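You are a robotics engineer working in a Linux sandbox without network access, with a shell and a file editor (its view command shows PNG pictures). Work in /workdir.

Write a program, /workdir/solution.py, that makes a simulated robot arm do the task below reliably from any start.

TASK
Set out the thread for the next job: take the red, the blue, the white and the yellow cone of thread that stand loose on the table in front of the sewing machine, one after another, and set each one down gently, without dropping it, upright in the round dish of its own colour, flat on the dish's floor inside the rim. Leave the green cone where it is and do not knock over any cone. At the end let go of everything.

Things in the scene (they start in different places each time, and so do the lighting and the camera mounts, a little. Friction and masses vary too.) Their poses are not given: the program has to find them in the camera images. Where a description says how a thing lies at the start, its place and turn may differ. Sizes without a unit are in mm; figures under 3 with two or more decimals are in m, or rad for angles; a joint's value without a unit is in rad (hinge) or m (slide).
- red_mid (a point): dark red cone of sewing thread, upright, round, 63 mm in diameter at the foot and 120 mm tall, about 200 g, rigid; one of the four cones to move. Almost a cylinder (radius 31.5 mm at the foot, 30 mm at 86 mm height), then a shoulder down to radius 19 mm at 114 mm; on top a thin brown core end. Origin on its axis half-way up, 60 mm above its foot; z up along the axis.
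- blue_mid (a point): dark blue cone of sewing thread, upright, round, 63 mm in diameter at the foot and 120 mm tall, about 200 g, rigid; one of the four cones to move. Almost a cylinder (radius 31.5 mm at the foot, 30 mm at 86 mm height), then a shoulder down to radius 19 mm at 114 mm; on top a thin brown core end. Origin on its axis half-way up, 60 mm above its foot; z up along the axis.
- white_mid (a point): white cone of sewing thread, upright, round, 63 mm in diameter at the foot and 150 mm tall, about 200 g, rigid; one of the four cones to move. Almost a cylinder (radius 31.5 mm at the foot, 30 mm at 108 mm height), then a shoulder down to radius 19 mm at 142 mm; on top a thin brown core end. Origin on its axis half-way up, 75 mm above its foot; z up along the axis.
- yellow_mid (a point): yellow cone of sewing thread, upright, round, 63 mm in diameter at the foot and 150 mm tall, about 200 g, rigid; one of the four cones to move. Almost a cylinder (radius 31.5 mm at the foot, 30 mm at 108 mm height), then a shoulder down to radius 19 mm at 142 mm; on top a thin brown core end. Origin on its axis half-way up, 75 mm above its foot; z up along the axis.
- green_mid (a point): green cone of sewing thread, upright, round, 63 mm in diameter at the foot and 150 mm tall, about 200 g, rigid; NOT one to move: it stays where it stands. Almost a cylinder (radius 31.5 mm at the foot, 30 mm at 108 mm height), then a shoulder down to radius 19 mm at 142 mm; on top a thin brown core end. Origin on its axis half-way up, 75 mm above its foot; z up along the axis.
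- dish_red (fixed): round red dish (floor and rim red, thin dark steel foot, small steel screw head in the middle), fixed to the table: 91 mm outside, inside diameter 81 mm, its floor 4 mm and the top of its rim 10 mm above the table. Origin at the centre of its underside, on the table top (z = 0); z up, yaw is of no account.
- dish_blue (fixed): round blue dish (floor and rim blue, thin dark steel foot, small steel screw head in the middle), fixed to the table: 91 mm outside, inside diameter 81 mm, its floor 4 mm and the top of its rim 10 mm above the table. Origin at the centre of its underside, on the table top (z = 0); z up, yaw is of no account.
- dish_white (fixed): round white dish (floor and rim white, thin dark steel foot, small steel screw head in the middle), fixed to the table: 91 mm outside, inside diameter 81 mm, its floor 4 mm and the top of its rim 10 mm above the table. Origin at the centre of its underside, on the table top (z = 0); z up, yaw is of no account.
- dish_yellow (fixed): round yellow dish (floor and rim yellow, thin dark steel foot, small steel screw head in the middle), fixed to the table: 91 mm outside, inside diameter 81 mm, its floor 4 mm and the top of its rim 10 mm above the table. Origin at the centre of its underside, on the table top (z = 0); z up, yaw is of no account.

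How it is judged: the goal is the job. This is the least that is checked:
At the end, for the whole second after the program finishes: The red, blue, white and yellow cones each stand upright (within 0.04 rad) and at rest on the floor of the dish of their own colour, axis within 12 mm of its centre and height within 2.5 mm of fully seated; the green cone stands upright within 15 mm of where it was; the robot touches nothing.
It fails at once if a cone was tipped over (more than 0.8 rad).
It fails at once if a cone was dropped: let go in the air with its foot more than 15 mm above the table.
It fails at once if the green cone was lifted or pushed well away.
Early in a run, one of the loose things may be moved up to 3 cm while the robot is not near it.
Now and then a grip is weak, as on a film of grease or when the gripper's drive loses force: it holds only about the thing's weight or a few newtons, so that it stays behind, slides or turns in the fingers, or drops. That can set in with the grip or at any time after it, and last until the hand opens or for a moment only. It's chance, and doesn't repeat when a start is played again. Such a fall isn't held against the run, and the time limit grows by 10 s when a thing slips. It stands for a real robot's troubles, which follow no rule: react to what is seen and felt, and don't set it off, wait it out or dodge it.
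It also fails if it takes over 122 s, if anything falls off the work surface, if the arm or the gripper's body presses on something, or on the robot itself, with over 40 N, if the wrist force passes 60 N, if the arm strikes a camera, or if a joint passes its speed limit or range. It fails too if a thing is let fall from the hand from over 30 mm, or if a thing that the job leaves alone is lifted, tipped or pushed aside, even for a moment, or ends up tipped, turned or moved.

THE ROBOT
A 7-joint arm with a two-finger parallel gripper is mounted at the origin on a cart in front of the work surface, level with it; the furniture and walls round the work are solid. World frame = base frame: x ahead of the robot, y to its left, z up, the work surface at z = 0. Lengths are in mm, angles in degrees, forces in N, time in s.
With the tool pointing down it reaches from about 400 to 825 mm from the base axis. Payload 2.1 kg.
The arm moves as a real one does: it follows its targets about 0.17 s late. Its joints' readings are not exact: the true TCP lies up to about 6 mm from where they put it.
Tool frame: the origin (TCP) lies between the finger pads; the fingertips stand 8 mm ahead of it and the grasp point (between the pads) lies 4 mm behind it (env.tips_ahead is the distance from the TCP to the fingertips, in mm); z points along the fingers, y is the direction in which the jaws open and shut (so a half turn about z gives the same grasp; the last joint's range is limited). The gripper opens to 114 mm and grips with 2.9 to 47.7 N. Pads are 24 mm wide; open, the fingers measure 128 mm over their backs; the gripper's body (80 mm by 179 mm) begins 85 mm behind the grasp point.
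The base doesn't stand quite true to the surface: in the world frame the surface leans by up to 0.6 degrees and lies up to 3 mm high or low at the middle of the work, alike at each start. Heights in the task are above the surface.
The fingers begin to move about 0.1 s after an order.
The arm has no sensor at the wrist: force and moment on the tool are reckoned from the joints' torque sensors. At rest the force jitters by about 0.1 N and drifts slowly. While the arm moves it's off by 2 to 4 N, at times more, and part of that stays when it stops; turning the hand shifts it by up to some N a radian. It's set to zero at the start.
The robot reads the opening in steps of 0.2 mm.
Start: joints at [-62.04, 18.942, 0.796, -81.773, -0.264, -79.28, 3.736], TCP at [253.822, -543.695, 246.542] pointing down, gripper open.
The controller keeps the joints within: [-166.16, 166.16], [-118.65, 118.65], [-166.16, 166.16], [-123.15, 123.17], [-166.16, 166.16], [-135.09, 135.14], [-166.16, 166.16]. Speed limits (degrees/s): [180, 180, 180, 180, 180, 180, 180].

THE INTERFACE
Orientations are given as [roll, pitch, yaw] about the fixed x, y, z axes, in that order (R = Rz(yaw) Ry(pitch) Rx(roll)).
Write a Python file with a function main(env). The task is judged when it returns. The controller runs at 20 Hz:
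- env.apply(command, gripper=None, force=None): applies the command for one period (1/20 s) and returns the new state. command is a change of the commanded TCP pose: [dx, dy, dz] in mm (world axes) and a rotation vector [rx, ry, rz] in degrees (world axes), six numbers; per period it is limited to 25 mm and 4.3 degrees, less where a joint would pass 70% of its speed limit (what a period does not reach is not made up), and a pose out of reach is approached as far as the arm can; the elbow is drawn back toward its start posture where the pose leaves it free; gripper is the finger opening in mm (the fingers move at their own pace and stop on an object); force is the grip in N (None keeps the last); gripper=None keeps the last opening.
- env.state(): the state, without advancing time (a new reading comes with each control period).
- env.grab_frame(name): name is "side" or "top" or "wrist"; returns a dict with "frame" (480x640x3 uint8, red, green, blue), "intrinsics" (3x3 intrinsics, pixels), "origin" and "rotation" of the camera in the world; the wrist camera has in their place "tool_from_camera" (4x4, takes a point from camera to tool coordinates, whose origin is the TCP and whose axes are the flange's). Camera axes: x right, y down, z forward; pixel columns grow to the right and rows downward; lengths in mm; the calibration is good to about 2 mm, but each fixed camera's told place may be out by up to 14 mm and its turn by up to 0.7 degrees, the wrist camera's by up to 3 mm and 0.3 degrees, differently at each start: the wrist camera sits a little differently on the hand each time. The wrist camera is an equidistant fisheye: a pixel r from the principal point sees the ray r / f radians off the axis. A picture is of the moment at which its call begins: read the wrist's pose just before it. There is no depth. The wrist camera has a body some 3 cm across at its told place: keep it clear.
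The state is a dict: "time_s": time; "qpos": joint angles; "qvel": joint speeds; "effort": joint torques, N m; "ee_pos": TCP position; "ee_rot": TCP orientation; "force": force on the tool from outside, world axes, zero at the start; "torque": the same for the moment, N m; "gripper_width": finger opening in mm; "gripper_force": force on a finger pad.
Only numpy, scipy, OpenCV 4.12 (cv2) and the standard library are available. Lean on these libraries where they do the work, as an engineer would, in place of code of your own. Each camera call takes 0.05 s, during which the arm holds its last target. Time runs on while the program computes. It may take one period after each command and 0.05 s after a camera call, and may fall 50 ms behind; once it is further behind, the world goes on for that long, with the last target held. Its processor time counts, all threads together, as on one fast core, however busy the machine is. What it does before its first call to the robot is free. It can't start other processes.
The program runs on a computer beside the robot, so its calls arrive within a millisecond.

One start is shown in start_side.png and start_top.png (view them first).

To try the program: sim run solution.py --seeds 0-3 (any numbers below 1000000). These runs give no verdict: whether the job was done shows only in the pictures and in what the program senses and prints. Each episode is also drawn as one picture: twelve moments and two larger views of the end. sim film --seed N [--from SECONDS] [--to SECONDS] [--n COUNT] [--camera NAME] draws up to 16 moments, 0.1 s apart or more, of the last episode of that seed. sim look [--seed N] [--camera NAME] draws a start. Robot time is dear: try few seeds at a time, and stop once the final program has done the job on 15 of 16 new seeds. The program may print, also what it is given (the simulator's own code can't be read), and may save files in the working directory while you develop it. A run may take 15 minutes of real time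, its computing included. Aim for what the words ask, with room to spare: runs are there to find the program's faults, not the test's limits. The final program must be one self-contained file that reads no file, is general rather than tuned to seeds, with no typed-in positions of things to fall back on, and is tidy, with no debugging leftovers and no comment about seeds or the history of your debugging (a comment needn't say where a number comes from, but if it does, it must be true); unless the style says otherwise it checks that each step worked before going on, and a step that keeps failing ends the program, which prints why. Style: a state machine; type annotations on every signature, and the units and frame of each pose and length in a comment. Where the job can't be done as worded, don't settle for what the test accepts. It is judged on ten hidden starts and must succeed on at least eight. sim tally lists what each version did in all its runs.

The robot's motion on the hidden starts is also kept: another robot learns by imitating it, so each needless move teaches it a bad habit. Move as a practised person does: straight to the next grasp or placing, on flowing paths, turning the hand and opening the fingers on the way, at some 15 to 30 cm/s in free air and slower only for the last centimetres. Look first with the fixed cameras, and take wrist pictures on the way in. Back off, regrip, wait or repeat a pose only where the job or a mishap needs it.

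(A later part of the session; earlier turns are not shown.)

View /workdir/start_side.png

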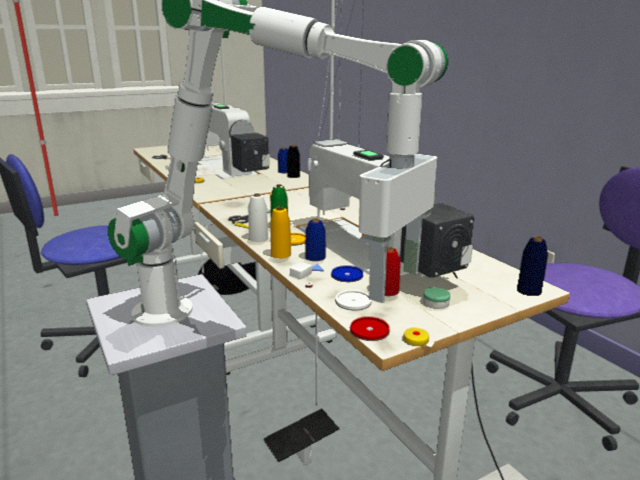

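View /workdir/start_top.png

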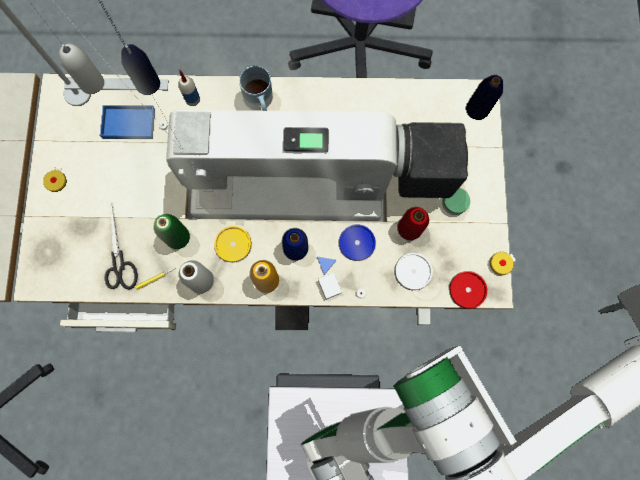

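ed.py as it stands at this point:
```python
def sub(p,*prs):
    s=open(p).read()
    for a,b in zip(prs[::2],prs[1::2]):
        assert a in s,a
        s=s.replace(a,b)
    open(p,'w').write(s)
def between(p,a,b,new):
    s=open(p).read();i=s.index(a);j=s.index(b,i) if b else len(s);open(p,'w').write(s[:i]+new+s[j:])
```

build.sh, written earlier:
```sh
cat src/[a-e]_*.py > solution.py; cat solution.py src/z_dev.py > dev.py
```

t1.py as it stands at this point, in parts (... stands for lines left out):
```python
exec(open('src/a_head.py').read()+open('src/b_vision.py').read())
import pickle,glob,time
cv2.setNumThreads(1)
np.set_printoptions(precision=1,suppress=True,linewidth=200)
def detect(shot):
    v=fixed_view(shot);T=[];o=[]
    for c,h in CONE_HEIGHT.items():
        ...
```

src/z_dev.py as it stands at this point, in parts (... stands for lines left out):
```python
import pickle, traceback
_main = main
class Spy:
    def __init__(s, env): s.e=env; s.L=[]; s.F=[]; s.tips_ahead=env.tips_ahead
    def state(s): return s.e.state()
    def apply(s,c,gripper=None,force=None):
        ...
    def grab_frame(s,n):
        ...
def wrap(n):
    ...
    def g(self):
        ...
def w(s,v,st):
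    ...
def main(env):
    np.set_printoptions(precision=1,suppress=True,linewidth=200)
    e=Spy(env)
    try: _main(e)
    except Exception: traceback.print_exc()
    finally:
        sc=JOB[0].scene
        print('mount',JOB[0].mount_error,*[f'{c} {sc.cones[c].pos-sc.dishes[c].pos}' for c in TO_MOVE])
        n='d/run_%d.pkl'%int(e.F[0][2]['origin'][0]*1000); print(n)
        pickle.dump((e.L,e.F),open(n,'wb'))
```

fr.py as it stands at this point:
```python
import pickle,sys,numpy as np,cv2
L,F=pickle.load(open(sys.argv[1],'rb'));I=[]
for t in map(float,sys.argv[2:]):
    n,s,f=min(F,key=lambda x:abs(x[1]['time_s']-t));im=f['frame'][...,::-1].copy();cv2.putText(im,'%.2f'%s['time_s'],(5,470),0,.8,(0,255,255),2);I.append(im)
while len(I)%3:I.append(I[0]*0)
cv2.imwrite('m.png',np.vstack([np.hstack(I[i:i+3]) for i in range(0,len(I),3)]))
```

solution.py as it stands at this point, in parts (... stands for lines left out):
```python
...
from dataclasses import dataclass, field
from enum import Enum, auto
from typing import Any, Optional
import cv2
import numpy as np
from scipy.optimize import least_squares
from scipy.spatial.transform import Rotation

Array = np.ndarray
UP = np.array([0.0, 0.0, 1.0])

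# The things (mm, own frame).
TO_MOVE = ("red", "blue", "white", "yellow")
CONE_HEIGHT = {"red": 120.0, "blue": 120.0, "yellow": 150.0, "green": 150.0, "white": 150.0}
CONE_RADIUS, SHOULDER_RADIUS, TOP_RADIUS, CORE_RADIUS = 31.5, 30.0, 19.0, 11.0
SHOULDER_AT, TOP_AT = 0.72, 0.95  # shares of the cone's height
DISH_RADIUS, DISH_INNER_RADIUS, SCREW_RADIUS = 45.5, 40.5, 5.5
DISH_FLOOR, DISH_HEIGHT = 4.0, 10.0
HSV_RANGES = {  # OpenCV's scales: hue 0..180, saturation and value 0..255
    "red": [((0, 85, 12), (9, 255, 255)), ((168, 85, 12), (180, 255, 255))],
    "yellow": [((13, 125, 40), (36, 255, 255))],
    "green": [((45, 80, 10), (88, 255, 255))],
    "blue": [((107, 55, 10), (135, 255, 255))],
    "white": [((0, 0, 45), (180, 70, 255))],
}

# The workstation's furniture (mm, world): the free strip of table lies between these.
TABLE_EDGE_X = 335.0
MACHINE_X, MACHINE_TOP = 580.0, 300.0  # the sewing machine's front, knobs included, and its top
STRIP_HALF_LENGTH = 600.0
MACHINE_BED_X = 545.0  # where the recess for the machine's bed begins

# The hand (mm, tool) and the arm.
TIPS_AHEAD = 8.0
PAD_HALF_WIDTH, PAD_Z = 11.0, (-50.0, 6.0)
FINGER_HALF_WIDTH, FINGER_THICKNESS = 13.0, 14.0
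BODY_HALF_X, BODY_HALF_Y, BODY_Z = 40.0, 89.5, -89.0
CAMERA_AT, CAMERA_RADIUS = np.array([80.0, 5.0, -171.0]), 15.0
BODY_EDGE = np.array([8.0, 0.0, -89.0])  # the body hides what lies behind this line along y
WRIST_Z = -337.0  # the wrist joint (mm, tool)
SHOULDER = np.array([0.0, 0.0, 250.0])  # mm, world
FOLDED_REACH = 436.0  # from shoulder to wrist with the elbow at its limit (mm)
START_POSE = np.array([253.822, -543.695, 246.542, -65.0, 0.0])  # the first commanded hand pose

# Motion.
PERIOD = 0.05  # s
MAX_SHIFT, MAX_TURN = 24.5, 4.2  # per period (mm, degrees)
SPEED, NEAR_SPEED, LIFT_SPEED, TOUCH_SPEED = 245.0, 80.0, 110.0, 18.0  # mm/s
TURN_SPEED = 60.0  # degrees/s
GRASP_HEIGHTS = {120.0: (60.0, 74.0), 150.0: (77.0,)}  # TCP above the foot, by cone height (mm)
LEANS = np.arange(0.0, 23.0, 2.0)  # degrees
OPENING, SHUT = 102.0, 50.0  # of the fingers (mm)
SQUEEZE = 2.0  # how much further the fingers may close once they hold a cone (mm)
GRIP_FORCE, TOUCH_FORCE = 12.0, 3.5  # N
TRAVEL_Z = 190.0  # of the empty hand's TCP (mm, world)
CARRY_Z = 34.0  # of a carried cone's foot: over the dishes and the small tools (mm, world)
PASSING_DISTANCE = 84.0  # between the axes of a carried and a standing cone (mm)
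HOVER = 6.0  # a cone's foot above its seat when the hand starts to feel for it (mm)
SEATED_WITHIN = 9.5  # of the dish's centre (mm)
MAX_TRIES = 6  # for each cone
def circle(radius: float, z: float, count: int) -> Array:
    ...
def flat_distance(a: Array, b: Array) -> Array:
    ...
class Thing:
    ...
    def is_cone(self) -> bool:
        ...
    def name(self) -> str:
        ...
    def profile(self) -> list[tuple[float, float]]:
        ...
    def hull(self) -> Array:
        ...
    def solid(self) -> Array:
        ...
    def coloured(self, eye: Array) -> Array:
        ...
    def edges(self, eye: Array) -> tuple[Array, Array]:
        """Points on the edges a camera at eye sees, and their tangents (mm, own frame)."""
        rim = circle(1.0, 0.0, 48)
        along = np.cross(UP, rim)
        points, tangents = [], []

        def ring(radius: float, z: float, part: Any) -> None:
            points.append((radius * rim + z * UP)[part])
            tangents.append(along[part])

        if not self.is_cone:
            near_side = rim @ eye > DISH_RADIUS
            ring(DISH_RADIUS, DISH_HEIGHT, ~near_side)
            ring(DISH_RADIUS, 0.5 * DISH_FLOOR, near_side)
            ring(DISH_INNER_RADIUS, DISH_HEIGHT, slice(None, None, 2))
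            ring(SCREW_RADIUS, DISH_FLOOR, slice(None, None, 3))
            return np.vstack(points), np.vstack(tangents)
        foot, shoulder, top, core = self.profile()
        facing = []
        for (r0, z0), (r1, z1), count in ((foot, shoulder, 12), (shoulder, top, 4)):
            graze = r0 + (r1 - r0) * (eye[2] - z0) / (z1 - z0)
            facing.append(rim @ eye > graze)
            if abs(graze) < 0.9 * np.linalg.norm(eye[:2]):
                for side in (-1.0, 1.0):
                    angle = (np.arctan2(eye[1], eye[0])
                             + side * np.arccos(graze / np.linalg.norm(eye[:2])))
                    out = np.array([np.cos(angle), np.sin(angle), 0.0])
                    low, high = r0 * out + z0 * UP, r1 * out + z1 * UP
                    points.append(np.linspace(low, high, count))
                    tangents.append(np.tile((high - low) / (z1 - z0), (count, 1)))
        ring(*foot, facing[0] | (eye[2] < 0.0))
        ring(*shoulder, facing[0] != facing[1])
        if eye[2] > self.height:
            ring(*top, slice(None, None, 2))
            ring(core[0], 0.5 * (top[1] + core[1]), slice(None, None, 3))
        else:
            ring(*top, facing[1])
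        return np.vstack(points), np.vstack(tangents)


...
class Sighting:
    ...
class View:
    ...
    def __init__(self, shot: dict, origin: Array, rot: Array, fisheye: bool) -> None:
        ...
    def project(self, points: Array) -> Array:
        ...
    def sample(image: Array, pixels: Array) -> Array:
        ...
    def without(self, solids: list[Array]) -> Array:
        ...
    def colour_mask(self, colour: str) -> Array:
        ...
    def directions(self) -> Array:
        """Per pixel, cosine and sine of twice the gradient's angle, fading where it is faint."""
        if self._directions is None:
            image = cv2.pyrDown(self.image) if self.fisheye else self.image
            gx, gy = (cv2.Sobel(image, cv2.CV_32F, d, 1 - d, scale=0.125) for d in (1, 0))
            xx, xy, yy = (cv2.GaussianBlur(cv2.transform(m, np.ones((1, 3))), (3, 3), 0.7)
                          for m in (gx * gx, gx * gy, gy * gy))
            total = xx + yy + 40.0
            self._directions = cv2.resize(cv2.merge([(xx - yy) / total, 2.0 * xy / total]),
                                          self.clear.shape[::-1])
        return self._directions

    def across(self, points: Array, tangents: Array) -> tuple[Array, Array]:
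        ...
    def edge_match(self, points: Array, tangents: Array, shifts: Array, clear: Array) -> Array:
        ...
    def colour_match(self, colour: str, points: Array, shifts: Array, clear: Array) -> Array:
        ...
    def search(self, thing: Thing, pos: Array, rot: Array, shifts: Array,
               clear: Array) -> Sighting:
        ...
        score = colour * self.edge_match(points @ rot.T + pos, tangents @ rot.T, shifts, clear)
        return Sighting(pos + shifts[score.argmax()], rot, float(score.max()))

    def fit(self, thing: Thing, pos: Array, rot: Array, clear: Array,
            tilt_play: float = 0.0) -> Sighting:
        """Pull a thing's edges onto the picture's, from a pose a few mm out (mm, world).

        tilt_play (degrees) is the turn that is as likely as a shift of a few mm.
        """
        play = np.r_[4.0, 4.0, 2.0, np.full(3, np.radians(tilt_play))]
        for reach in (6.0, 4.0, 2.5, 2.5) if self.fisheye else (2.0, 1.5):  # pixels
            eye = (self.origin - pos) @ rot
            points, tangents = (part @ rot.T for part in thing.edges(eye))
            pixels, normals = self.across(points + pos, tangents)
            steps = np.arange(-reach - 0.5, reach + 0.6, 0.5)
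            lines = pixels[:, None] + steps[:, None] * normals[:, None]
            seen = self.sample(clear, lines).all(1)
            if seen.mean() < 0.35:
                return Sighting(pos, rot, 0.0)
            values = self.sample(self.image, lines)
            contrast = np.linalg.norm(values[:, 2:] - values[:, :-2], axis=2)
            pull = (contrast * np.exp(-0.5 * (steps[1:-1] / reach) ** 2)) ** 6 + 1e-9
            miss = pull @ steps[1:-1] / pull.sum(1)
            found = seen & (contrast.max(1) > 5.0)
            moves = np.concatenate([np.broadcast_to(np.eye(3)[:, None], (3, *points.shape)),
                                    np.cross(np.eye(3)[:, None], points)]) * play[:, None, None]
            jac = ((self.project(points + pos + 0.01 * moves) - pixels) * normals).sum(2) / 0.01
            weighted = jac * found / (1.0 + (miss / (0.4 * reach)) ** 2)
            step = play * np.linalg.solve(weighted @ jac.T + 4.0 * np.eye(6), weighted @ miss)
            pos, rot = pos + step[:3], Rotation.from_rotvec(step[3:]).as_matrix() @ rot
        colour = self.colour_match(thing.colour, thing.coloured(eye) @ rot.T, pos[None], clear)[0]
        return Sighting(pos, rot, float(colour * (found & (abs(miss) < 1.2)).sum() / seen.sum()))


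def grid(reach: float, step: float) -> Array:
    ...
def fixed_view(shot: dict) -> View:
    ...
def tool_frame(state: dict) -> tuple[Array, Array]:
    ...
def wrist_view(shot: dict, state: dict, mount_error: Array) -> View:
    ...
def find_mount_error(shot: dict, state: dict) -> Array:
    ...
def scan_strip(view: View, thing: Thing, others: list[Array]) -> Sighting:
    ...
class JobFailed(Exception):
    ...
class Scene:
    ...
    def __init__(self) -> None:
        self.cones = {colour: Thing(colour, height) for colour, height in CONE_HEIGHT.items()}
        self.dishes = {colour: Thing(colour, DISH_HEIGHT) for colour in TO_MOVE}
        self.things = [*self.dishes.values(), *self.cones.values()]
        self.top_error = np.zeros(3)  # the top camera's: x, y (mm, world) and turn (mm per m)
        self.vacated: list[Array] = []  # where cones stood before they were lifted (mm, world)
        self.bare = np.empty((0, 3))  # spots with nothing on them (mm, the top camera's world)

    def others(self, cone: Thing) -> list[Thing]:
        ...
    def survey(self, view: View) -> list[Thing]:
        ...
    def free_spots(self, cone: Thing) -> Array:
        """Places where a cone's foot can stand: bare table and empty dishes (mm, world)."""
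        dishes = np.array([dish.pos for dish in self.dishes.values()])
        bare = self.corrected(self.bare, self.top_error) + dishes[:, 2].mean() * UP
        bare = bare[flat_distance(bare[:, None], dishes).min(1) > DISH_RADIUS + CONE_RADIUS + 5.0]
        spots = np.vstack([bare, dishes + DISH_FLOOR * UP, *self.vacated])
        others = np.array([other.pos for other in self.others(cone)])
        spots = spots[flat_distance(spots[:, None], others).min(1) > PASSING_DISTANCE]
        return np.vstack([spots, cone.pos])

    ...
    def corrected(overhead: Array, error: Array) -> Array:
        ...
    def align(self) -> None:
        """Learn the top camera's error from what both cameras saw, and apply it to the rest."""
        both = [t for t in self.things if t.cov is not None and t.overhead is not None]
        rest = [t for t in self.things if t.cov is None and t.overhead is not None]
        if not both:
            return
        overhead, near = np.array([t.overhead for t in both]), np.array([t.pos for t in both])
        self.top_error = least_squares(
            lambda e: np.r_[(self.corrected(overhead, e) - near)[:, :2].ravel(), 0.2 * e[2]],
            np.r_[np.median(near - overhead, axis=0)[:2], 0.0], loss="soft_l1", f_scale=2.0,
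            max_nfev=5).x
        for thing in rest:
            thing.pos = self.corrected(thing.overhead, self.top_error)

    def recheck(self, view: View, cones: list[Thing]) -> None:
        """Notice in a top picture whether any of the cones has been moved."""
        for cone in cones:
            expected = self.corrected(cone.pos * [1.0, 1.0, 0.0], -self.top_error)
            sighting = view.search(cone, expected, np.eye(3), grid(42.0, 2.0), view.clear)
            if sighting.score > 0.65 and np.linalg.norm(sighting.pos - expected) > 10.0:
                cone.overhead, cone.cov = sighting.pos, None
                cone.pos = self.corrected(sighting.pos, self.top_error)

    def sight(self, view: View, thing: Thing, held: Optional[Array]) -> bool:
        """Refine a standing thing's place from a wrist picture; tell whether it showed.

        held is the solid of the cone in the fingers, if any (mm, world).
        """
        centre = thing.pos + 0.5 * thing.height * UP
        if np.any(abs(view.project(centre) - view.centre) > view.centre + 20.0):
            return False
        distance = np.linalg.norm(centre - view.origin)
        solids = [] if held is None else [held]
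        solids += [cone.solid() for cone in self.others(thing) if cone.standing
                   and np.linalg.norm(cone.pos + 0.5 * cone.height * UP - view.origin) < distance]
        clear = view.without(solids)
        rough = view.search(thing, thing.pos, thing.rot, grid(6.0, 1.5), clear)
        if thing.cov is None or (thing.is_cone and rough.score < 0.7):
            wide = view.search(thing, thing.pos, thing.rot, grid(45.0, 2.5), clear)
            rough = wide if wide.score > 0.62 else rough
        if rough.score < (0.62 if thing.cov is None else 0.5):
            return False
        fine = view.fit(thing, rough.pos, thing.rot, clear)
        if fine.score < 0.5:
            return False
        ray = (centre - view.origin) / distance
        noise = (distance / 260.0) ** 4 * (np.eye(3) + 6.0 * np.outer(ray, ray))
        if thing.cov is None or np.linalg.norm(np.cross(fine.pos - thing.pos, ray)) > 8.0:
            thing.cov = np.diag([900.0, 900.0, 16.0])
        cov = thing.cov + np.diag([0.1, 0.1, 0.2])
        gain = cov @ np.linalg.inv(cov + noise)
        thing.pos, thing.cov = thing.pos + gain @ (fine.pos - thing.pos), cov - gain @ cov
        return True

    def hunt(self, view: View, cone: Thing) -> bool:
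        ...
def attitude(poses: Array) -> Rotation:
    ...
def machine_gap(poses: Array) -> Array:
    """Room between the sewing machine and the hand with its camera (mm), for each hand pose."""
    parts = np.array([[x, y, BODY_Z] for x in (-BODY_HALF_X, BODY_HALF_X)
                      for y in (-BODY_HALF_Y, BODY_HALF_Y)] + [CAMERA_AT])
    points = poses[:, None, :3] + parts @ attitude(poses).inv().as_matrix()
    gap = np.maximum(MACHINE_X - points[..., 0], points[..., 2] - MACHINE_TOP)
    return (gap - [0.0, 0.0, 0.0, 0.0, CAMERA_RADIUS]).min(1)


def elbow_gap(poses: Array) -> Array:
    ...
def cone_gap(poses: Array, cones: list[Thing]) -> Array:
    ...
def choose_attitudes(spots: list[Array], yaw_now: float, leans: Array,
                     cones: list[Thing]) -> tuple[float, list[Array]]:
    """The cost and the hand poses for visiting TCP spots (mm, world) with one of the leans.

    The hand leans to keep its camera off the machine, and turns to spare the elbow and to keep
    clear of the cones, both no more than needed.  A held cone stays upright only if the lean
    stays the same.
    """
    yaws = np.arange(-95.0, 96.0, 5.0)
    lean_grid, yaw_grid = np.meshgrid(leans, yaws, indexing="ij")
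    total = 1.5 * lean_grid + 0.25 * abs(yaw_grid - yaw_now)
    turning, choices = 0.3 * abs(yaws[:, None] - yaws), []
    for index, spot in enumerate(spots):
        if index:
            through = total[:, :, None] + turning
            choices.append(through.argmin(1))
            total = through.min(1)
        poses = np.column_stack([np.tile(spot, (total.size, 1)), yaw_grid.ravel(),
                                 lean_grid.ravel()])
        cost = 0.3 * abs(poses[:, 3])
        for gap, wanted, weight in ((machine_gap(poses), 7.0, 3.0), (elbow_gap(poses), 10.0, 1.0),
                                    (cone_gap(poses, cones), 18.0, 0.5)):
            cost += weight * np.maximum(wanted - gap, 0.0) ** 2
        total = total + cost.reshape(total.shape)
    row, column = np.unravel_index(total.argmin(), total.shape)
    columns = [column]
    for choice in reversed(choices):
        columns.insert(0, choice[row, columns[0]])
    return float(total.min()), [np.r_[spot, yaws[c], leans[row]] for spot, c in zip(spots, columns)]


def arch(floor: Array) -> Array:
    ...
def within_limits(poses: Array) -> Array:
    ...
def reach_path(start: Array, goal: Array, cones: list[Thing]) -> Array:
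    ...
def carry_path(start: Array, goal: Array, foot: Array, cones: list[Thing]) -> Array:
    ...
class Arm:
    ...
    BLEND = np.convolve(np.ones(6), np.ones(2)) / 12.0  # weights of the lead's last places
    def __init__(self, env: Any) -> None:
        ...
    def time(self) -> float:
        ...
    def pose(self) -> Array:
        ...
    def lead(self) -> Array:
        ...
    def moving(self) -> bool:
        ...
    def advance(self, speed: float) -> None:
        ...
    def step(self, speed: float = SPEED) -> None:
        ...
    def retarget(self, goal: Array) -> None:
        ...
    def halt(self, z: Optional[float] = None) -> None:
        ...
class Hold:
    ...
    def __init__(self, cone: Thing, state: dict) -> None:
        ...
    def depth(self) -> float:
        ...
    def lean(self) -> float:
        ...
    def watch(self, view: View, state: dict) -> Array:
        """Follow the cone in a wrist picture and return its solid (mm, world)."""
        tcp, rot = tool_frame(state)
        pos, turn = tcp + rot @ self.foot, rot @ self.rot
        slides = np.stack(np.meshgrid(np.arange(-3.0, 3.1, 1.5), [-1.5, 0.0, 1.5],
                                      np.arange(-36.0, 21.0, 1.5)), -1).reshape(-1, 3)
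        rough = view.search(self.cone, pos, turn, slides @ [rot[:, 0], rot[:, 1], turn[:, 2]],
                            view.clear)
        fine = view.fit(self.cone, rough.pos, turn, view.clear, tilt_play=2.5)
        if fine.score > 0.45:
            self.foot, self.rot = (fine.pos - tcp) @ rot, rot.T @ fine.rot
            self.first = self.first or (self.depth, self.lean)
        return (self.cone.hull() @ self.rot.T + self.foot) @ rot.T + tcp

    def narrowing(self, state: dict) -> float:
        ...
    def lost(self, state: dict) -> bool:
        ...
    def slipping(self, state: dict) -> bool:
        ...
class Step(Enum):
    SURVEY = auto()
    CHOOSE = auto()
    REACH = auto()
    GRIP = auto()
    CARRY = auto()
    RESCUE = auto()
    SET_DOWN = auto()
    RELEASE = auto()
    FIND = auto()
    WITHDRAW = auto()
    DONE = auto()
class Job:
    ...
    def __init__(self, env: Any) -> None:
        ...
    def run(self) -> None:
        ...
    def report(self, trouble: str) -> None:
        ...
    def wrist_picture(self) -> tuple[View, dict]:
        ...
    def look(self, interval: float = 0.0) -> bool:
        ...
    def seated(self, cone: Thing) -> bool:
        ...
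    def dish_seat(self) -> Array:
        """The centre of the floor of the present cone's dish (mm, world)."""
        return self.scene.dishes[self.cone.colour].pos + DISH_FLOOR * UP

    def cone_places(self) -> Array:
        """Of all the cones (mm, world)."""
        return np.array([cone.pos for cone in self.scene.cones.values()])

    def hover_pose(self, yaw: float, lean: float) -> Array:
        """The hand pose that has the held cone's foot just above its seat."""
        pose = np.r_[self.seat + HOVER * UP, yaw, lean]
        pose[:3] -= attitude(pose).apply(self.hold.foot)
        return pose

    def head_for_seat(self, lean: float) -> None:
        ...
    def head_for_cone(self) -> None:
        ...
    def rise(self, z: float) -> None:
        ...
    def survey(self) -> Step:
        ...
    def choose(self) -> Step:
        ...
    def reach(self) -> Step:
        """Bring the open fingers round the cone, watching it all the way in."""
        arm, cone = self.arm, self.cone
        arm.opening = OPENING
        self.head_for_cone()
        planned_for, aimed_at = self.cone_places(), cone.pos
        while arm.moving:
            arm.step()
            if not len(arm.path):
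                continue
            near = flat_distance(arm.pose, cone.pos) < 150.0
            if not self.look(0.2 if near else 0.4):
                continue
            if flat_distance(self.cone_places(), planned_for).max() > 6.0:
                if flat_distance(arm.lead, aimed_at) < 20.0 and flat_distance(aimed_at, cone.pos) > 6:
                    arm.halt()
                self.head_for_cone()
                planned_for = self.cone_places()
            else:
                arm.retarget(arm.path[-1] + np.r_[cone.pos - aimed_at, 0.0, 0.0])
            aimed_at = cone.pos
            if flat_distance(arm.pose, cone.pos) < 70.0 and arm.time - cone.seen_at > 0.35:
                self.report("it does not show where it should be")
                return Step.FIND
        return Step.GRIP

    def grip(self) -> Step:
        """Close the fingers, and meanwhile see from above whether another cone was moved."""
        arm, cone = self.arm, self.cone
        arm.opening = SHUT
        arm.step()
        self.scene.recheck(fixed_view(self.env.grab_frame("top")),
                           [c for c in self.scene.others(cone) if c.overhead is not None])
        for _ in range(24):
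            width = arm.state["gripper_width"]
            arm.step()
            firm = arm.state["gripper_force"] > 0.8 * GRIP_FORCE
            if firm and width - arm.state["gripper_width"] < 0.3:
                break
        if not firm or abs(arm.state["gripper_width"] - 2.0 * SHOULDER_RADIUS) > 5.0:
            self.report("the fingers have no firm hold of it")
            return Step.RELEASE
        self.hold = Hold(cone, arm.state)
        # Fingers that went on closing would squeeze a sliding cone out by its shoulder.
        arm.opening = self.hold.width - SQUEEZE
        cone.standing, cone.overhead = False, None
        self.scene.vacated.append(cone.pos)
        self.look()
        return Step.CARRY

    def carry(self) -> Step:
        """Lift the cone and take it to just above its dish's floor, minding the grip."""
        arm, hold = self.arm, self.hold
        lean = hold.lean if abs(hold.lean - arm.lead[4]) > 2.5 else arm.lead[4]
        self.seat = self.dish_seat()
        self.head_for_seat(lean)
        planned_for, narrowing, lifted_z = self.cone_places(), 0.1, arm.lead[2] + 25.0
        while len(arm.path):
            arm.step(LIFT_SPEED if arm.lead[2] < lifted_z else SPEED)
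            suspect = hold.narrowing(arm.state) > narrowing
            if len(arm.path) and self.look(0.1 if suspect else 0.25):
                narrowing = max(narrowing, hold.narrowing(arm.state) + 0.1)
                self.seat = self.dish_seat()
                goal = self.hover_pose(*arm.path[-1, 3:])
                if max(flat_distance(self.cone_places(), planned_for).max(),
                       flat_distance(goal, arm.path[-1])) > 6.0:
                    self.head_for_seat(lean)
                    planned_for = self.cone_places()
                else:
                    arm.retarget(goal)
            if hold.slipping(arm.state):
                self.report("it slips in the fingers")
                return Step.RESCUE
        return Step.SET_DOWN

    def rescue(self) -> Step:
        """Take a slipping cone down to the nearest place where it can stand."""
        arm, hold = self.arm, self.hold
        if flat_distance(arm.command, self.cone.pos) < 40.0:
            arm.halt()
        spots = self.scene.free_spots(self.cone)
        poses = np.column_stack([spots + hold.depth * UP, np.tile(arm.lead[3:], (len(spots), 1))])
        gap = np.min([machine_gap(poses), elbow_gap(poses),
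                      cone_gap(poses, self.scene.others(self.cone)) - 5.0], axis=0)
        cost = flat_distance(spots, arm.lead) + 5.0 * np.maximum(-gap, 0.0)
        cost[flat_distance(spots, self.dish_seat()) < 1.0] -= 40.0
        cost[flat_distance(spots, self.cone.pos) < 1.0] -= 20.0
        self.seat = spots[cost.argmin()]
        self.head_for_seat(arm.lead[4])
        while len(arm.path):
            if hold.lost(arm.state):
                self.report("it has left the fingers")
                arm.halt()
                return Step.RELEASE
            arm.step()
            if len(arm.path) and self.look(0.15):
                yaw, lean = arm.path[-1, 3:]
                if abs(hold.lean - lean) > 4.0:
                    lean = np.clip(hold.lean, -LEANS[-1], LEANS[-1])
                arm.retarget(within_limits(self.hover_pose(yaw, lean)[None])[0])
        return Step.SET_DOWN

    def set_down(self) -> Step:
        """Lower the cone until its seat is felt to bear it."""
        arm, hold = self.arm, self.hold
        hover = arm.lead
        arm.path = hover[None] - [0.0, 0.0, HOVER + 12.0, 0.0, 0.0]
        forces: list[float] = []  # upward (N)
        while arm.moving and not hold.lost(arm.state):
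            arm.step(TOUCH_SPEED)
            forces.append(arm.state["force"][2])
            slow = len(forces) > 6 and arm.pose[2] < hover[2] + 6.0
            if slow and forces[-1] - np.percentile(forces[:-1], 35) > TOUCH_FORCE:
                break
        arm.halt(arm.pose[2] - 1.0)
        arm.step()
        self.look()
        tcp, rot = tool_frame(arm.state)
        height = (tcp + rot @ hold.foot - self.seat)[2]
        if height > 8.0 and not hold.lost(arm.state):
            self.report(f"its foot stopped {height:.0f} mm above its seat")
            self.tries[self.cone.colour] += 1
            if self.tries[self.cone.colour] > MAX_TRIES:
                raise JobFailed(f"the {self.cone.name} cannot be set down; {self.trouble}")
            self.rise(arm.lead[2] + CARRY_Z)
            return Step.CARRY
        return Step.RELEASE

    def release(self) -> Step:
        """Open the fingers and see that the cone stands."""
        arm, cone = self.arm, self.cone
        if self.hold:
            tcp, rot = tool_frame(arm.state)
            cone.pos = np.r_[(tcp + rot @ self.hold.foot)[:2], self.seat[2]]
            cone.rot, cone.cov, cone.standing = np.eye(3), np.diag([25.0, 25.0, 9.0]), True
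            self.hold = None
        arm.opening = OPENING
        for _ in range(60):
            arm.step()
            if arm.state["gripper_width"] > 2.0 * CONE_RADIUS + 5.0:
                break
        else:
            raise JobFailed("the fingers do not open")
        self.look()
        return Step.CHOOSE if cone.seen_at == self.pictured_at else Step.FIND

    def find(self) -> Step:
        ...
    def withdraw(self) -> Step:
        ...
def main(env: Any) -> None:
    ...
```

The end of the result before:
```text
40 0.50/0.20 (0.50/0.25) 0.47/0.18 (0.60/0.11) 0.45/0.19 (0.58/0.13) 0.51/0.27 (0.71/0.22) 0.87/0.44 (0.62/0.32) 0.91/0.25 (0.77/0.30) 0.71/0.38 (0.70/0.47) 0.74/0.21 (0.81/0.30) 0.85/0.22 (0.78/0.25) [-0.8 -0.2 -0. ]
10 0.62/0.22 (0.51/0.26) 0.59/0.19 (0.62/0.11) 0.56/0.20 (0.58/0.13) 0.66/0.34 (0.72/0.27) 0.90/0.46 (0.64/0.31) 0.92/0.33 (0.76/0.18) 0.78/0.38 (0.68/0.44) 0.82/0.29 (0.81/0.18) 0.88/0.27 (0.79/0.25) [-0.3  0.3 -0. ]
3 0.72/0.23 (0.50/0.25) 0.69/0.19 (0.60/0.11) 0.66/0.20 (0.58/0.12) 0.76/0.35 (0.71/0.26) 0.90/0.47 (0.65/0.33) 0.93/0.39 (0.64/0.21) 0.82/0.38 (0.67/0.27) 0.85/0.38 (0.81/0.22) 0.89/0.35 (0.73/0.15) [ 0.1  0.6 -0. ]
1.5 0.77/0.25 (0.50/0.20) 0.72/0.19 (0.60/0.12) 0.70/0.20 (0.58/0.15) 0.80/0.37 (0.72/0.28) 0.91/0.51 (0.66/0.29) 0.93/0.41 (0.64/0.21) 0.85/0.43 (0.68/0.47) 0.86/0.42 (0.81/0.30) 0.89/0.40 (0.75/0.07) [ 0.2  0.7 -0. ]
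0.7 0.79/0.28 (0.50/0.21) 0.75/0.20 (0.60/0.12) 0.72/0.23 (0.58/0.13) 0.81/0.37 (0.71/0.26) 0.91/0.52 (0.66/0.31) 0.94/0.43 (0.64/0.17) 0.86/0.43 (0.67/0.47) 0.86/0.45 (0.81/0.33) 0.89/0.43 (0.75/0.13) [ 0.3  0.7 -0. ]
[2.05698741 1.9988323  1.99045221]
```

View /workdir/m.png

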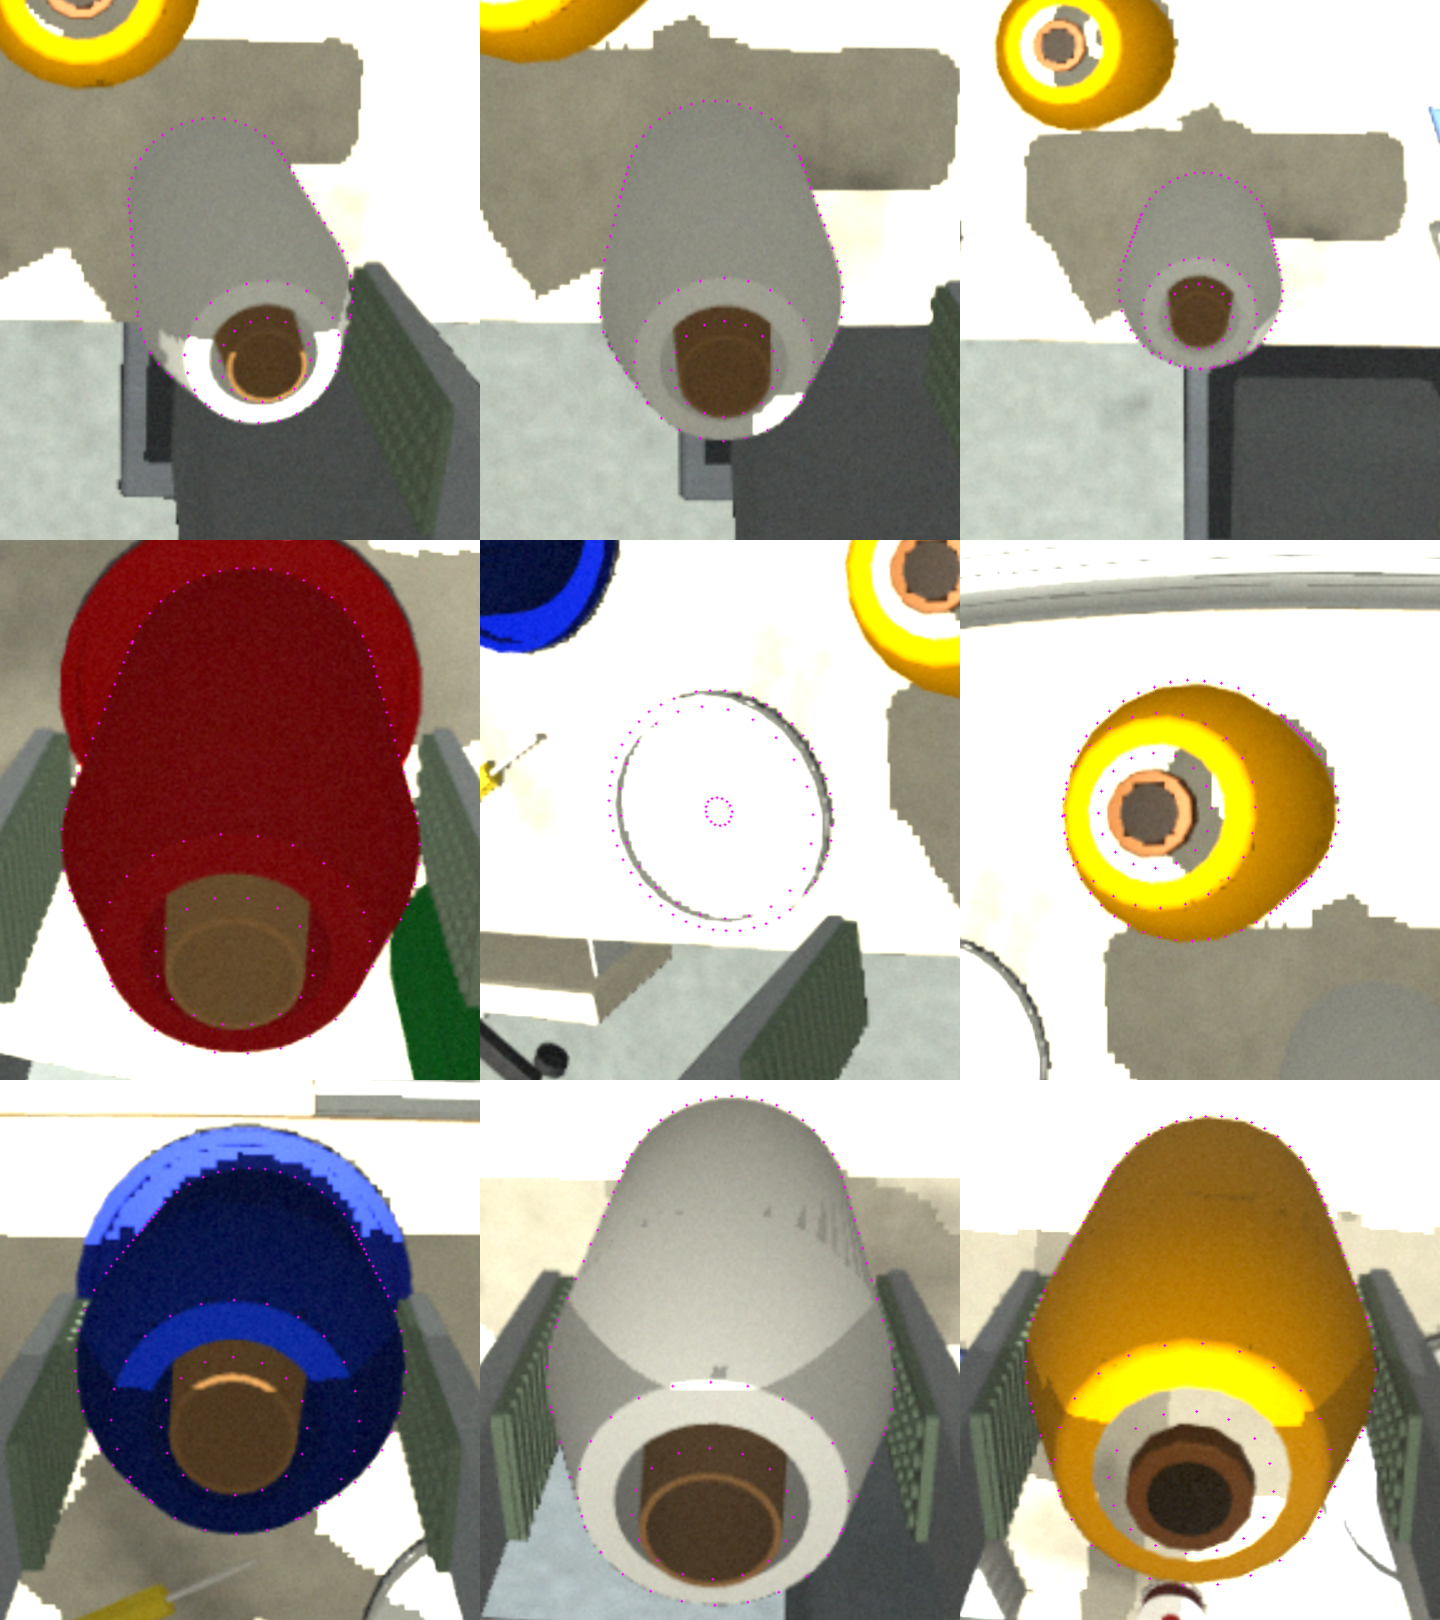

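```bash
cd /workdir; python3 - <<'E'
from ed import *
sub('src/a_head.py','TOP_RADIUS, CORE_RADIUS = 31.5, 30.0, 19.0, 11.0','TOP_RADIUS, CORE_RADIUS = 31.5, 30.0, 19.0, 13.0',
"MACHINE_X, MACHINE_TOP = 580.0, 300.0  # the sewing machine's front, knobs included, and its top",
"MACHINE_X = 580.0  # the sewing machine's front, knobs included\nMACHINE_PARTS = ((-145.0, 385.0, 300.0), (-290.0, -145.0, 220.0))  # body, motor: y range and top",
'FOLDED_REACH = 436.0','FOLDED_REACH = 440.0','np.arange(0.0, 23.0, 2.0)','np.arange(-6.0, 23.0, 2.0)',
'SPEED, NEAR_SPEED, LIFT_SPEED, TOUCH_SPEED = 245.0, 80.0, 110.0, 18.0  # mm/s','SPEED, CARRY_SPEED = 245.0, 215.0  # in free air (mm/s)\nNEAR_SPEED, LIFT_SPEED, TOUCH_SPEED = 80.0, 100.0, 18.0  # mm/s')
sub('src/b_vision.py','ring(core[0], 0.5 * (top[1] + core[1]), slice(None, None, 3))','ring(CORE_RADIUS, top[1], (rim @ eye >= 0.0) & (np.arange(len(rim)) % 2 == 0))','foot, shoulder, top, core =','foot, shoulder, top, _ =',
'xx + yy + 40.0','xx + yy + (1.0 if self.fisheye else 40.0)  # a little above the noise','contrast.max(1) > 5.0','contrast.max(1) > 3.5',
'np.r_[4.0, 4.0, 2.0, np.full','np.r_[4.0, 4.0, 2.0 * thing.is_cone, np.full',
'as a shift of a few mm.\n','as a shift of a few mm.\n        A dish keeps its height, of which its flat outline tells little.\n')
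sub('src/c_scene.py','''        if fine.score < 0.5:
            return False
        ray''','''        if fine.score < 0.4:
            return False
        ray''','0.62','0.68','''        for thing in rest:
            thing.pos = self.corrected(thing.overhead, self.top_error)
''','''        cones = [t for t in both if t.is_cone]
        if cones:
            self.table_z = np.average([c.pos[2] for c in cones],
                                      weights=[1.0 / c.cov[2, 2] for c in cones])
        for thing in rest:
            thing.pos = self.corrected(thing.overhead, self.top_error)
        for thing in [*rest, *self.dishes.values()]:
            thing.pos = np.r_[thing.pos[:2], self.table_z]
''','        self.vacated:','        self.table_z = 0.0  # mm, world\n        self.vacated:','dishes[:, 2].mean() * UP','self.table_z * UP',
"""Learn the top camera's error from what both cameras saw, and apply it to the rest.""","""Learn the top camera's error and the table's height from what the wrist camera saw.""",
'900.0, 16.0])','900.0, 16.0 * thing.is_cone])','0.1, 0.1, 0.2])','0.1, 0.1, 0.2 * thing.is_cone])',
'cone.pos = self.corrected(sighting.pos, self.top_error)','cone.pos = self.corrected(sighting.pos, self.top_error) + self.table_z * UP')
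sub('src/d_motion.py','    gap = np.maximum(MACHINE_X - points[..., 0], points[..., 2] - MACHINE_TOP)\n','''    x, y, z = np.moveaxis(points, -1, 0)
    gap = np.min([np.max([MACHINE_X - x, right - y, y - left, z - top], axis=0)
                  for right, left, top in MACHINE_PARTS], axis=0)
''','np.arange(-95.0, 96.0, 5.0)','np.arange(-120.0, 121.0, 6.0)','1.5 * lean_grid','1.5 * abs(lean_grid)',
'''        cost = 0.3 * abs(poses[:, 3])
''','''        twist = abs(poses[:, 3] - np.degrees(np.arctan2(spot[1], spot[0])))  # of the last joint
        cost = 0.3 * abs(poses[:, 3]) + 100.0 * np.maximum(twist - 135.0, 0.0)
''','(elbow_gap(poses), 10.0, 1.0)','(elbow_gap(poses), 8.0, 2.0)')
between('src/d_motion.py','    def halt(',None,'''    def halt(self, pose: Optional[Array] = None) -> None:
        """Drop the path and stop at once, at the commanded hand pose unless one is given."""
        self.path = self.path[:0]
        self.trail[:] = self.command if pose is None else pose

    def resync(self) -> None:
        """At rest, allow for any part of the commands that the controller could not follow."""
        error = self.pose - self.command
        if np.linalg.norm(error[:3]) > 3.0 or np.linalg.norm(error[3:]) > 1.0:
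            self.command = self.pose
            self.halt()
''')
sub('src/e_job.py','arm.halt(arm.pose[2] - 1.0)','arm.halt(np.r_[arm.command[:2], arm.pose[2] - 1.0, arm.command[3:]])',
'lifted_z else SPEED','lifted_z else CARRY_SPEED','fine.score > 0.45','rough.score > 0.4 and fine.score > 0.4',
'''        if flat_distance(arm.command, self.cone.pos) < 40.0:
            arm.halt()
''','''        if self.foot()[2] < CARRY_Z + 25.0:
            # The cone may land while still between the fingers, which must not drag it over.
            arm.halt(arm.pose + 0.3 * (arm.command - arm.pose))
            arm.step()
            self.look()
''','''                arm.halt()
                return Step.RELEASE
''','''                arm.halt()
                return Step.RELEASE
            if self.foot()[2] < self.scene.table_z + 3.0 and arm.time - self.pictured_at < PERIOD:
                arm.halt()
                return Step.RELEASE
''','''        tcp, rot = tool_frame(arm.state)
        height = (tcp + rot @ hold.foot - self.seat)[2]
''','''        height = self.foot()[2] - self.seat[2]
''','''            tcp, rot = tool_frame(arm.state)
            cone.pos = np.r_[(tcp + rot @ self.hold.foot)[:2], self.seat[2]]
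''','''            cone.pos = np.r_[self.foot()[:2], self.seat[2]]
''','    def hover_pose','''    def foot(self) -> Array:
        """The held cone's foot (mm, world)."""
        tcp, rot = tool_frame(self.arm.state)
        return tcp + rot @ self.hold.foot

    def hover_pose''','''        arm.opening = OPENING
        self.head_for_cone()''','''        arm.opening = OPENING if flat_distance(arm.lead, cone.pos) > 6.0 else REGRIP_OPENING
        self.head_for_cone()''','''        if not firm or''','''        arm.resync()
        if not firm or''')
sub('src/a_head.py','OPENING, SHUT = 102.0, 50.0','OPENING, REGRIP_OPENING, SHUT = 102.0, 80.0, 50.0')
sub('src/z_dev.py',"pickle.dump((e.L,e.F),open(n,'wb'))","pickle.dump((e.L,e.F[:40]),open(n,'wb'))\n        for i in range(1,8): pickle.dump(e.F[40*i:40*i+40],open(n+str(i),'wb'))",
"*H,","*(H if r is not Step.SET_DOWN or n!='carry' else sorted(set(H))),")
for f in('fr.py','replay.py'):
    sub(f,"L,F=pickle.load(open(sys.argv[1],'rb'));","L,F=pickle.load(open(sys.argv[1],'rb'));import glob;F=F+[x for p in sorted(glob.glob(sys.argv[1]+'?')) for x in pickle.load(open(p,'rb'))];")
E
sh build.sh; df -h . | tail -1; python3 - <<'E'
exec(open('/workdir/solution.py').read())
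import pickle,glob
for n in (201588,191514,184647,198994):
    s,F=pickle.load(open(f'/workdir/d/start_{n}.pkl','rb'));print(find_mount_error(F['wrist'],s))
F,W,L=pickle.load(open('/workdir/d/survey_195372.pkl','rb'))
print(np.array([find_mount_error(c,s)[:2] for s,c in W]).T.round(1))
E
sim run dev.py --seeds 3-7
```

```text
/dev/vda        252G  2.1G   80G   3% /
[ 1.92164179 -0.58208955 -0.        ]
[ 1.05555556  2.50396825 -0.        ]
[ 1.9244186  -1.26744186 -0.        ]
[ 0.28896104  0.75324675 -0.        ]
[[-0.6 -0.6 -1.1 -1.  -0.9 -0.9 -0.8 -1.2 -1.  -0.8 -0.8 -0.8 -0.9 -0.7
  -0.8 -0.6 -0.6 -0.6 -0.5 -1.  -1.  -0.9]
 [-1.  -0.7 -1.3 -1.3 -0.9 -0.9 -0.8 -1.1 -1.1 -1.1 -0.8 -0.9 -0.9 -1.1
  -1.  -0.8 -0.7 -0.6 -0.7 -1.  -0.9 -1.1]]
seed 3: ran (25.41 s, 0.71 s of it while the program computed)
  peaks (forces smoothed over 0.04 s; joint_speed as a share of its limit): {'wrist_N': 6.88, 'joint_speed': 0.23}
  printed:
     3.91 grip      [ 396.7 -138.1   59.3    0.1   -2.1] err [-1.5  0.2 -0.6] q4 -121 w 60.0 f 12 -> CARRY 59/-2/0.0
     5.11 carry     [ 463.3 -225.3   91.4    5.4   -1.8] err [-6.3  9.2 11.2] q4 -106 w 60.0 f 12 -> SET_DOWN 59/-2/0.0 60/-2/0.0 zmax 95
     5.81 set_down  [ 470.4 -235.2   64.     6.    -2. ] err [ 0.6 -0.6  1. ] q4 -105 w 60.0 f 12 -> RELEASE foot [ 3.   0.5 59.4] seat [ 470.9 -235.2    3.9] 60/-2/0.0
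     9.06 grip      [486.3  88.6  75.    6.    4. ] err [-0.7 -0.3 -0.2] q4 -115 w 59.2 f 12 -> CARRY 75/4/0.0
    11.91 carry     [493.5 385.5 116.5  17.9   3.8] err [-10.9  -7.1  17.2] q4 -93 w 59.2 f 12 -> SET_DOWN 75/4/0.0 zmax 245
    12.66 set_down  [505.5 393.7  79.2  18.    4.2] err [0.8 0.6 0.9] q4 -93 w 59.2 f 12 -> RELEASE foot [-4.6  0.9 74.7] seat [504.9 392.3   4.2] 75/4/0.0
    15.71 grip      [392.6 151.7  78.9   0.    0.1] err [0.8 0.2 0.4] q4 -119 w 59.8 f 12 -> CARRY 78/0/0.0
    17.11 carry     [397.4 304.1 110.    0.2   0.2] err [-0.5 -9.2 11.7] q4 -108 w 59.8 f 12 -> SET_DOWN 78/0/0.0 zmax 114
    17.81 set_down  [398.9 313.5  83.    0.    0.1] err [ 0.9 -0.2  0.9] q4 -108 w 59.8 f 12 -> RELEASE foot [-1.3  1.  78.2] seat [396.6 312.6   3.6] 78/0/0.0
    20.36 grip      [479.7 194.3  77.2  -0.2  10. ] err [ 0.5 -0.5  0.5] q4 -114 w 60.4 f 12 -> CARRY 77/10/0.0
    22.21 carry     [503.3 -51.8 109.3   0.3  10.1] err [-1.9 10.2 11.9] q4 -112 w 60.4 f 12 -> SET_DOWN 77/10/0.0 zmax 113
    22.91 set_down  [506.3 -62.5  81.4  -0.3  10.2] err [ 1.2 -0.1  0.9] q4 -113 w 60.4 f 12 -> RELEASE foot [-12.1   1.4  76.4] seat [505.1 -63.    3.8] 77/9/0.0
    The four cones stand in their dishes.
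    mount [ 0.4  0.9 -0. ] red [ 0.4 -1.1  5.2] blue [1.7 0.3 4.4] white [1.5 0.2 4.3] yellow [ 1.6 -0.5  4.5]
    d/run_198994.pkl
seed 4: ran (29.57 s, 0.77 s of it while the program computed)
  peaks (forces smoothed over 0.04 s; joint_speed as a share of its limit): {'wrist_N': 11.84, 'joint_speed': 0.24}
  printed:
     5.82 grip      [456.1 223.4  55.5   6.   -2.2] err [-1.7 -0.9 -1. ] q4 -110 w 60.0 f 12 -> CARRY 59/-2/0.0
     7.02 carry     [400.3 318.2  90.7   1.   -1.8] err [ 3.8 -4.3 13.9] q4 -108 w 60.0 f 12 -> SET_DOWN 59/-2/0.0 zmax 93
     7.82 set_down  [397.2 321.8  59.1  -0.1  -1.9] err [ 0.9 -0.8  1. ] q4 -109 w 60.0 f 12 -> RELEASE foot [ 3.7 -0.5 58.4] seat [398.4 323.2   1.1] 58/-2/0.0
    12.12 grip      [ 493.2 -234.1   56.4    0.     5.9] err [-0.2 -0.3 -0.7] q4 -106 w 59.4 f 12 -> CARRY 59/6/0.0
    14.97 carry     [498.9  83.3  97.4  -0.3   6.4] err [ 2.5 -1.4 24. ] q4 -113 w 59.4 f 12 -> SET_DOWN 59/6/0.0 zmax 227
    15.67 set_down  [496.5  84.8  60.    0.    6.1] err [ 0.6 -0.2  0.9] q4 -115 w 59.4 f 12 -> RELEASE foot [-5.7 -0.5 58.7] seat [497.4  85.1   1. ] 59/6/0.0
    18.27 grip      [391.1 159.   74.2  -0.1   0.1] err [ 0.4 -0.5  0.1] q4 -120 w 59.8 f 12 -> CARRY 78/0/0.0
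    20.37 carry     [ 422.5 -132.9  108.    -0.2    0.3] err [-2.5  9.  13.2] q4 -113 w 59.8 f 12 -> SET_DOWN 77/0/0.0 78/-0/0.0 78/0/0.0 zmax 114
    21.07 set_down  [ 425.2 -141.9   78.2   -0.    -0. ] err [ 0.2 -0.2  0.9] q4 -114 w 59.8 f 12 -> RELEASE foot [-0.5 -0.6 77.4] seat [ 424.4 -141.2    0.4] 77/0/0.0
    23.52 grip      [492.  -58.8  73.4  12.    6. ] err [ 0.2 -1.   0.4] q4 -113 w 60.0 f 12 -> CARRY 77/6/0.0
    26.22 carry     [ 397.  -304.6  120.4    0.2    6.2] err [ 3.   4.3 23.9] q4 -108 w 60.0 f 12 -> SET_DOWN 77/6/0.0 zmax 246
    27.02 set_down  [ 394.7 -309.4   77.1   -0.1    6.1] err [ 0.7 -0.3  1. ] q4 -110 w 60.0 f 12 -> RELEASE foot [-8.5 -0.8 76.7] seat [ 393.7 -308.2    0.7] 77/6/0.0
    The four cones stand in their dishes.
    mount [-1.3 -0.6 -0. ] red [ 1.3 -0.1  3.9] blue [-0.5  0.8  3.9] white [0.8 1.6 4.5] yellow [ 1.  -0.9  3.1]
    d/run_195372.pkl
seed 5: ran (32.52 s, 0.87 s of it while the program computed)
  peaks (forces smoothed over 0.04 s; joint_speed as a share of its limit): {'wrist_N': 12.2, 'joint_speed': 0.28}
  printed:
     6.33 grip      [549.8 415.   56.5   0.   11.9] err [-1.2 -1.2 -1.2] q4 -94 w 60.2 f 12 -> CARRY 58/12/0.0
     9.93 carry     [497.3 -40.3 108.8   0.9  12.4] err [ 2.6  9.8 28.2] q4 -116 w 60.2 f 12 -> SET_DOWN 58/12/0.0 zmax 228
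    10.68 set_down  [496.6 -50.5  59.7  -0.   12.3] err [ 1.9 -0.1  0.8] q4 -118 w 60.2 f 12 -> RELEASE foot [-11.5  -0.8  56.5] seat [495.6 -49.8   1.7] 58/12/0.0
    13.43 grip      [ 511.4 -237.3   70.3    0.    -0.1] err [-0.1 -0.2 -1.1] q4 -98 w 59.4 f 12 -> CARRY 72/-0/0.0
    14.63 carry     [ 424.  -168.5  105.8    0.2    0.2] err [14.7 -7.8 10.6] q4 -112 w 59.4 f 12 -> SET_DOWN 72/-0/0.0 72/0/0.0 zmax 108
    15.18 set_down  [ 408.7 -159.9   78.5    0.1   -0. ] err [0.4 0.1 0.9] q4 -116 w 59.2 f 12 -> RELEASE foot [ 0.9 -0.9 76.7] seat [ 409.2 -159.2    2.2] 77/0/0.2
    18.93 grip      [466.  269.2  74.9  -0.    0. ] err [-0.2 -0.8 -0.2] q4 -105 w 60.0 f 12 -> CARRY 77/-0/0.0
    22.58 carry     [ 401.  -273.9  124.3    0.3    0.3] err [ 2.2  3.3 27.7] q4 -106 w 60.0 f 12 -> SET_DOWN 77/-0/0.0 77/0/0.0 zmax 217
    23.28 set_down  [ 399.  -277.6   78.8    0.     0. ] err [ 0.4 -0.1  0.9] q4 -109 w 60.0 f 12 -> RELEASE foot [-0.2 -0.9 76.6] seat [ 398.4 -276.6    1.4] 77/0/0.0
    27.78 grip      [381.7 333.   73.   -0.1  -0. ] err [-0.1 -1.7 -0.5] q4 -111 w 60.0 f 12 -> CARRY 76/-0/0.0
    29.18 carry     [411.7 185.8 108.   -0.    0.1] err [-0.1  8.  13.6] q4 -114 w 60.0 f 12 -> SET_DOWN 76/-0/0.0 zmax 112
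    29.93 set_down  [412.7 177.4  77.   -0.    0.1] err [ 0.8 -0.2  1. ] q4 -116 w 60.0 f 12 -> RELEASE foot [-0.9 -0.6 75.6] seat [411.2 178.2   1.5] 76/0/0.0
    The four cones stand in their dishes.
    mount [-2.3 -1.4 -0. ] red [-1.  -0.4  6.2] blue [-0.4  1.1  5.6] white [-0.3 -0.5  5.4] yellow [ 0.7 -0.1  4.5]
    d/run_172175.pkl
seed 6: ran (3.78 s, 2.33 s of it while the program computed)
  peaks (forces smoothed over 0.04 s; joint_speed as a share of its limit): {'wrist_N': 0.06, 'joint_speed': 0.0}
  printed:
    Stopped: cannot find the green cone
    mount [0. 0. 0.] red [-24.2 408.    0. ] blue [ 88.5 328.    0. ] white [ -90.2 -327.     0. ] yellow [  9. 539.   0.]
    d/run_176391.pkl
seed 7: ran (27.89 s, 0.74 s of it while the program computed)
  peaks (forces smoothed over 0.04 s; joint_speed as a share of its limit): {'wrist_N': 10.21, 'joint_speed': 0.45}
  printed:
     6.14 grip      [494.8 406.7  58.3 -36.   -0. ] err [-1.  -1.6 -1.1] q4 -92 w 59.4 f 12 -> CARRY 58/0/0.0
     8.59 carry     [476.6  63.5  91.  -29.5   0.2] err [-4.1 13.4 11.8] q4 -111 w 59.4 f 12 -> SET_DOWN 58/-0/0.0 58/0/0.0 59/-0/0.0 zmax 94
     9.24 set_down  [482.9  48.9  63.2 -30.    0.2] err [ 2.1 -1.   0.5] q4 -112 w 59.4 f 12 -> RELEASE foot [-2.5  0.6 58.1] seat [480.2  49.8   3.6] 58/2/0.0
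    11.69 grip      [494.7 -55.8  60.1 -30.1   2. ] err [0.3 0.2 0.3] q4 -111 w 60.0 f 12 -> CARRY 60/2/0.0
    12.79 carry     [ 436.9 -122.6   93.    -4.2    2. ] err [10.7  9.8 10.1] q4 -115 w 60.0 f 12 -> SET_DOWN 60/2/0.0 zmax 95
    13.54 set_down  [ 426.  -133.3   63.6    0.1    2. ] err [ 0.5 -0.2  0.9] q4 -118 w 60.0 f 12 -> RELEASE foot [-2.   0.4 59.9] seat [ 425.5 -133.5    3.6] 60/2/0.0
    16.29 grip      [ 504.  -304.4   77.1    0.    -0. ] err [ 0.2  0.1 -0.1] q4 -95 w 59.2 f 12 -> CARRY 76/0/0.0
    20.14 carry     [399.4 304.  115.9  -0.2   0.2] err [  3.3 -16.4  17.2] q4 -109 w 59.2 f 12 -> SET_DOWN 75/-0/0.0 75/0/0.0 76/-0/0.0 76/0/0.0 zmax 222
    20.84 set_down  [397.8 320.   79.2  -0.1   0.2] err [ 1.6 -1.   0.9] q4 -110 w 59.2 f 12 -> RELEASE foot [-0.1  0.4 75.3] seat [396.9 320.5   2.8] 75/0/0.0
    23.44 grip      [508.5 260.2  76.   -0.1  10.1] err [0.2 0.3 0.3] q4 -107 w 60.0 f 12 -> CARRY 77/10/0.0
    24.64 carry     [440.9 173.1 110.7 -21.2  10.1] err [11.  12.7 10.9] q4 -117 w 60.0 f 12 -> SET_DOWN 77/10/0.0 zmax 113
    25.34 set_down  [430.4 159.9  79.5 -23.9  10.1] err [1.2 0.4 0.9] q4 -120 w 60.0 f 12 -> RELEASE foot [-13.6   0.8  75.3] seat [428.7 158.9   2.4] 77/10/0.0
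    The four cones stand in their dishes.
    mount [ 0.3  1.3 -0. ] red [2.9 1.  7.2] blue [0.8 0.9 5.2] white [ 0.8 -0.7  5.4] yellow [1.4 0.6 4.5]
    d/run_190827.pkl
seed 3 drawn, picture: /workdir/pics/film_15_3.png
seed 4 drawn, picture: /workdir/pics/film_15_4.png
seed 5 drawn, picture: /workdir/pics/film_15_5.png
seed 7 drawn, picture: /workdir/pics/film_15_7.png
5 run
```

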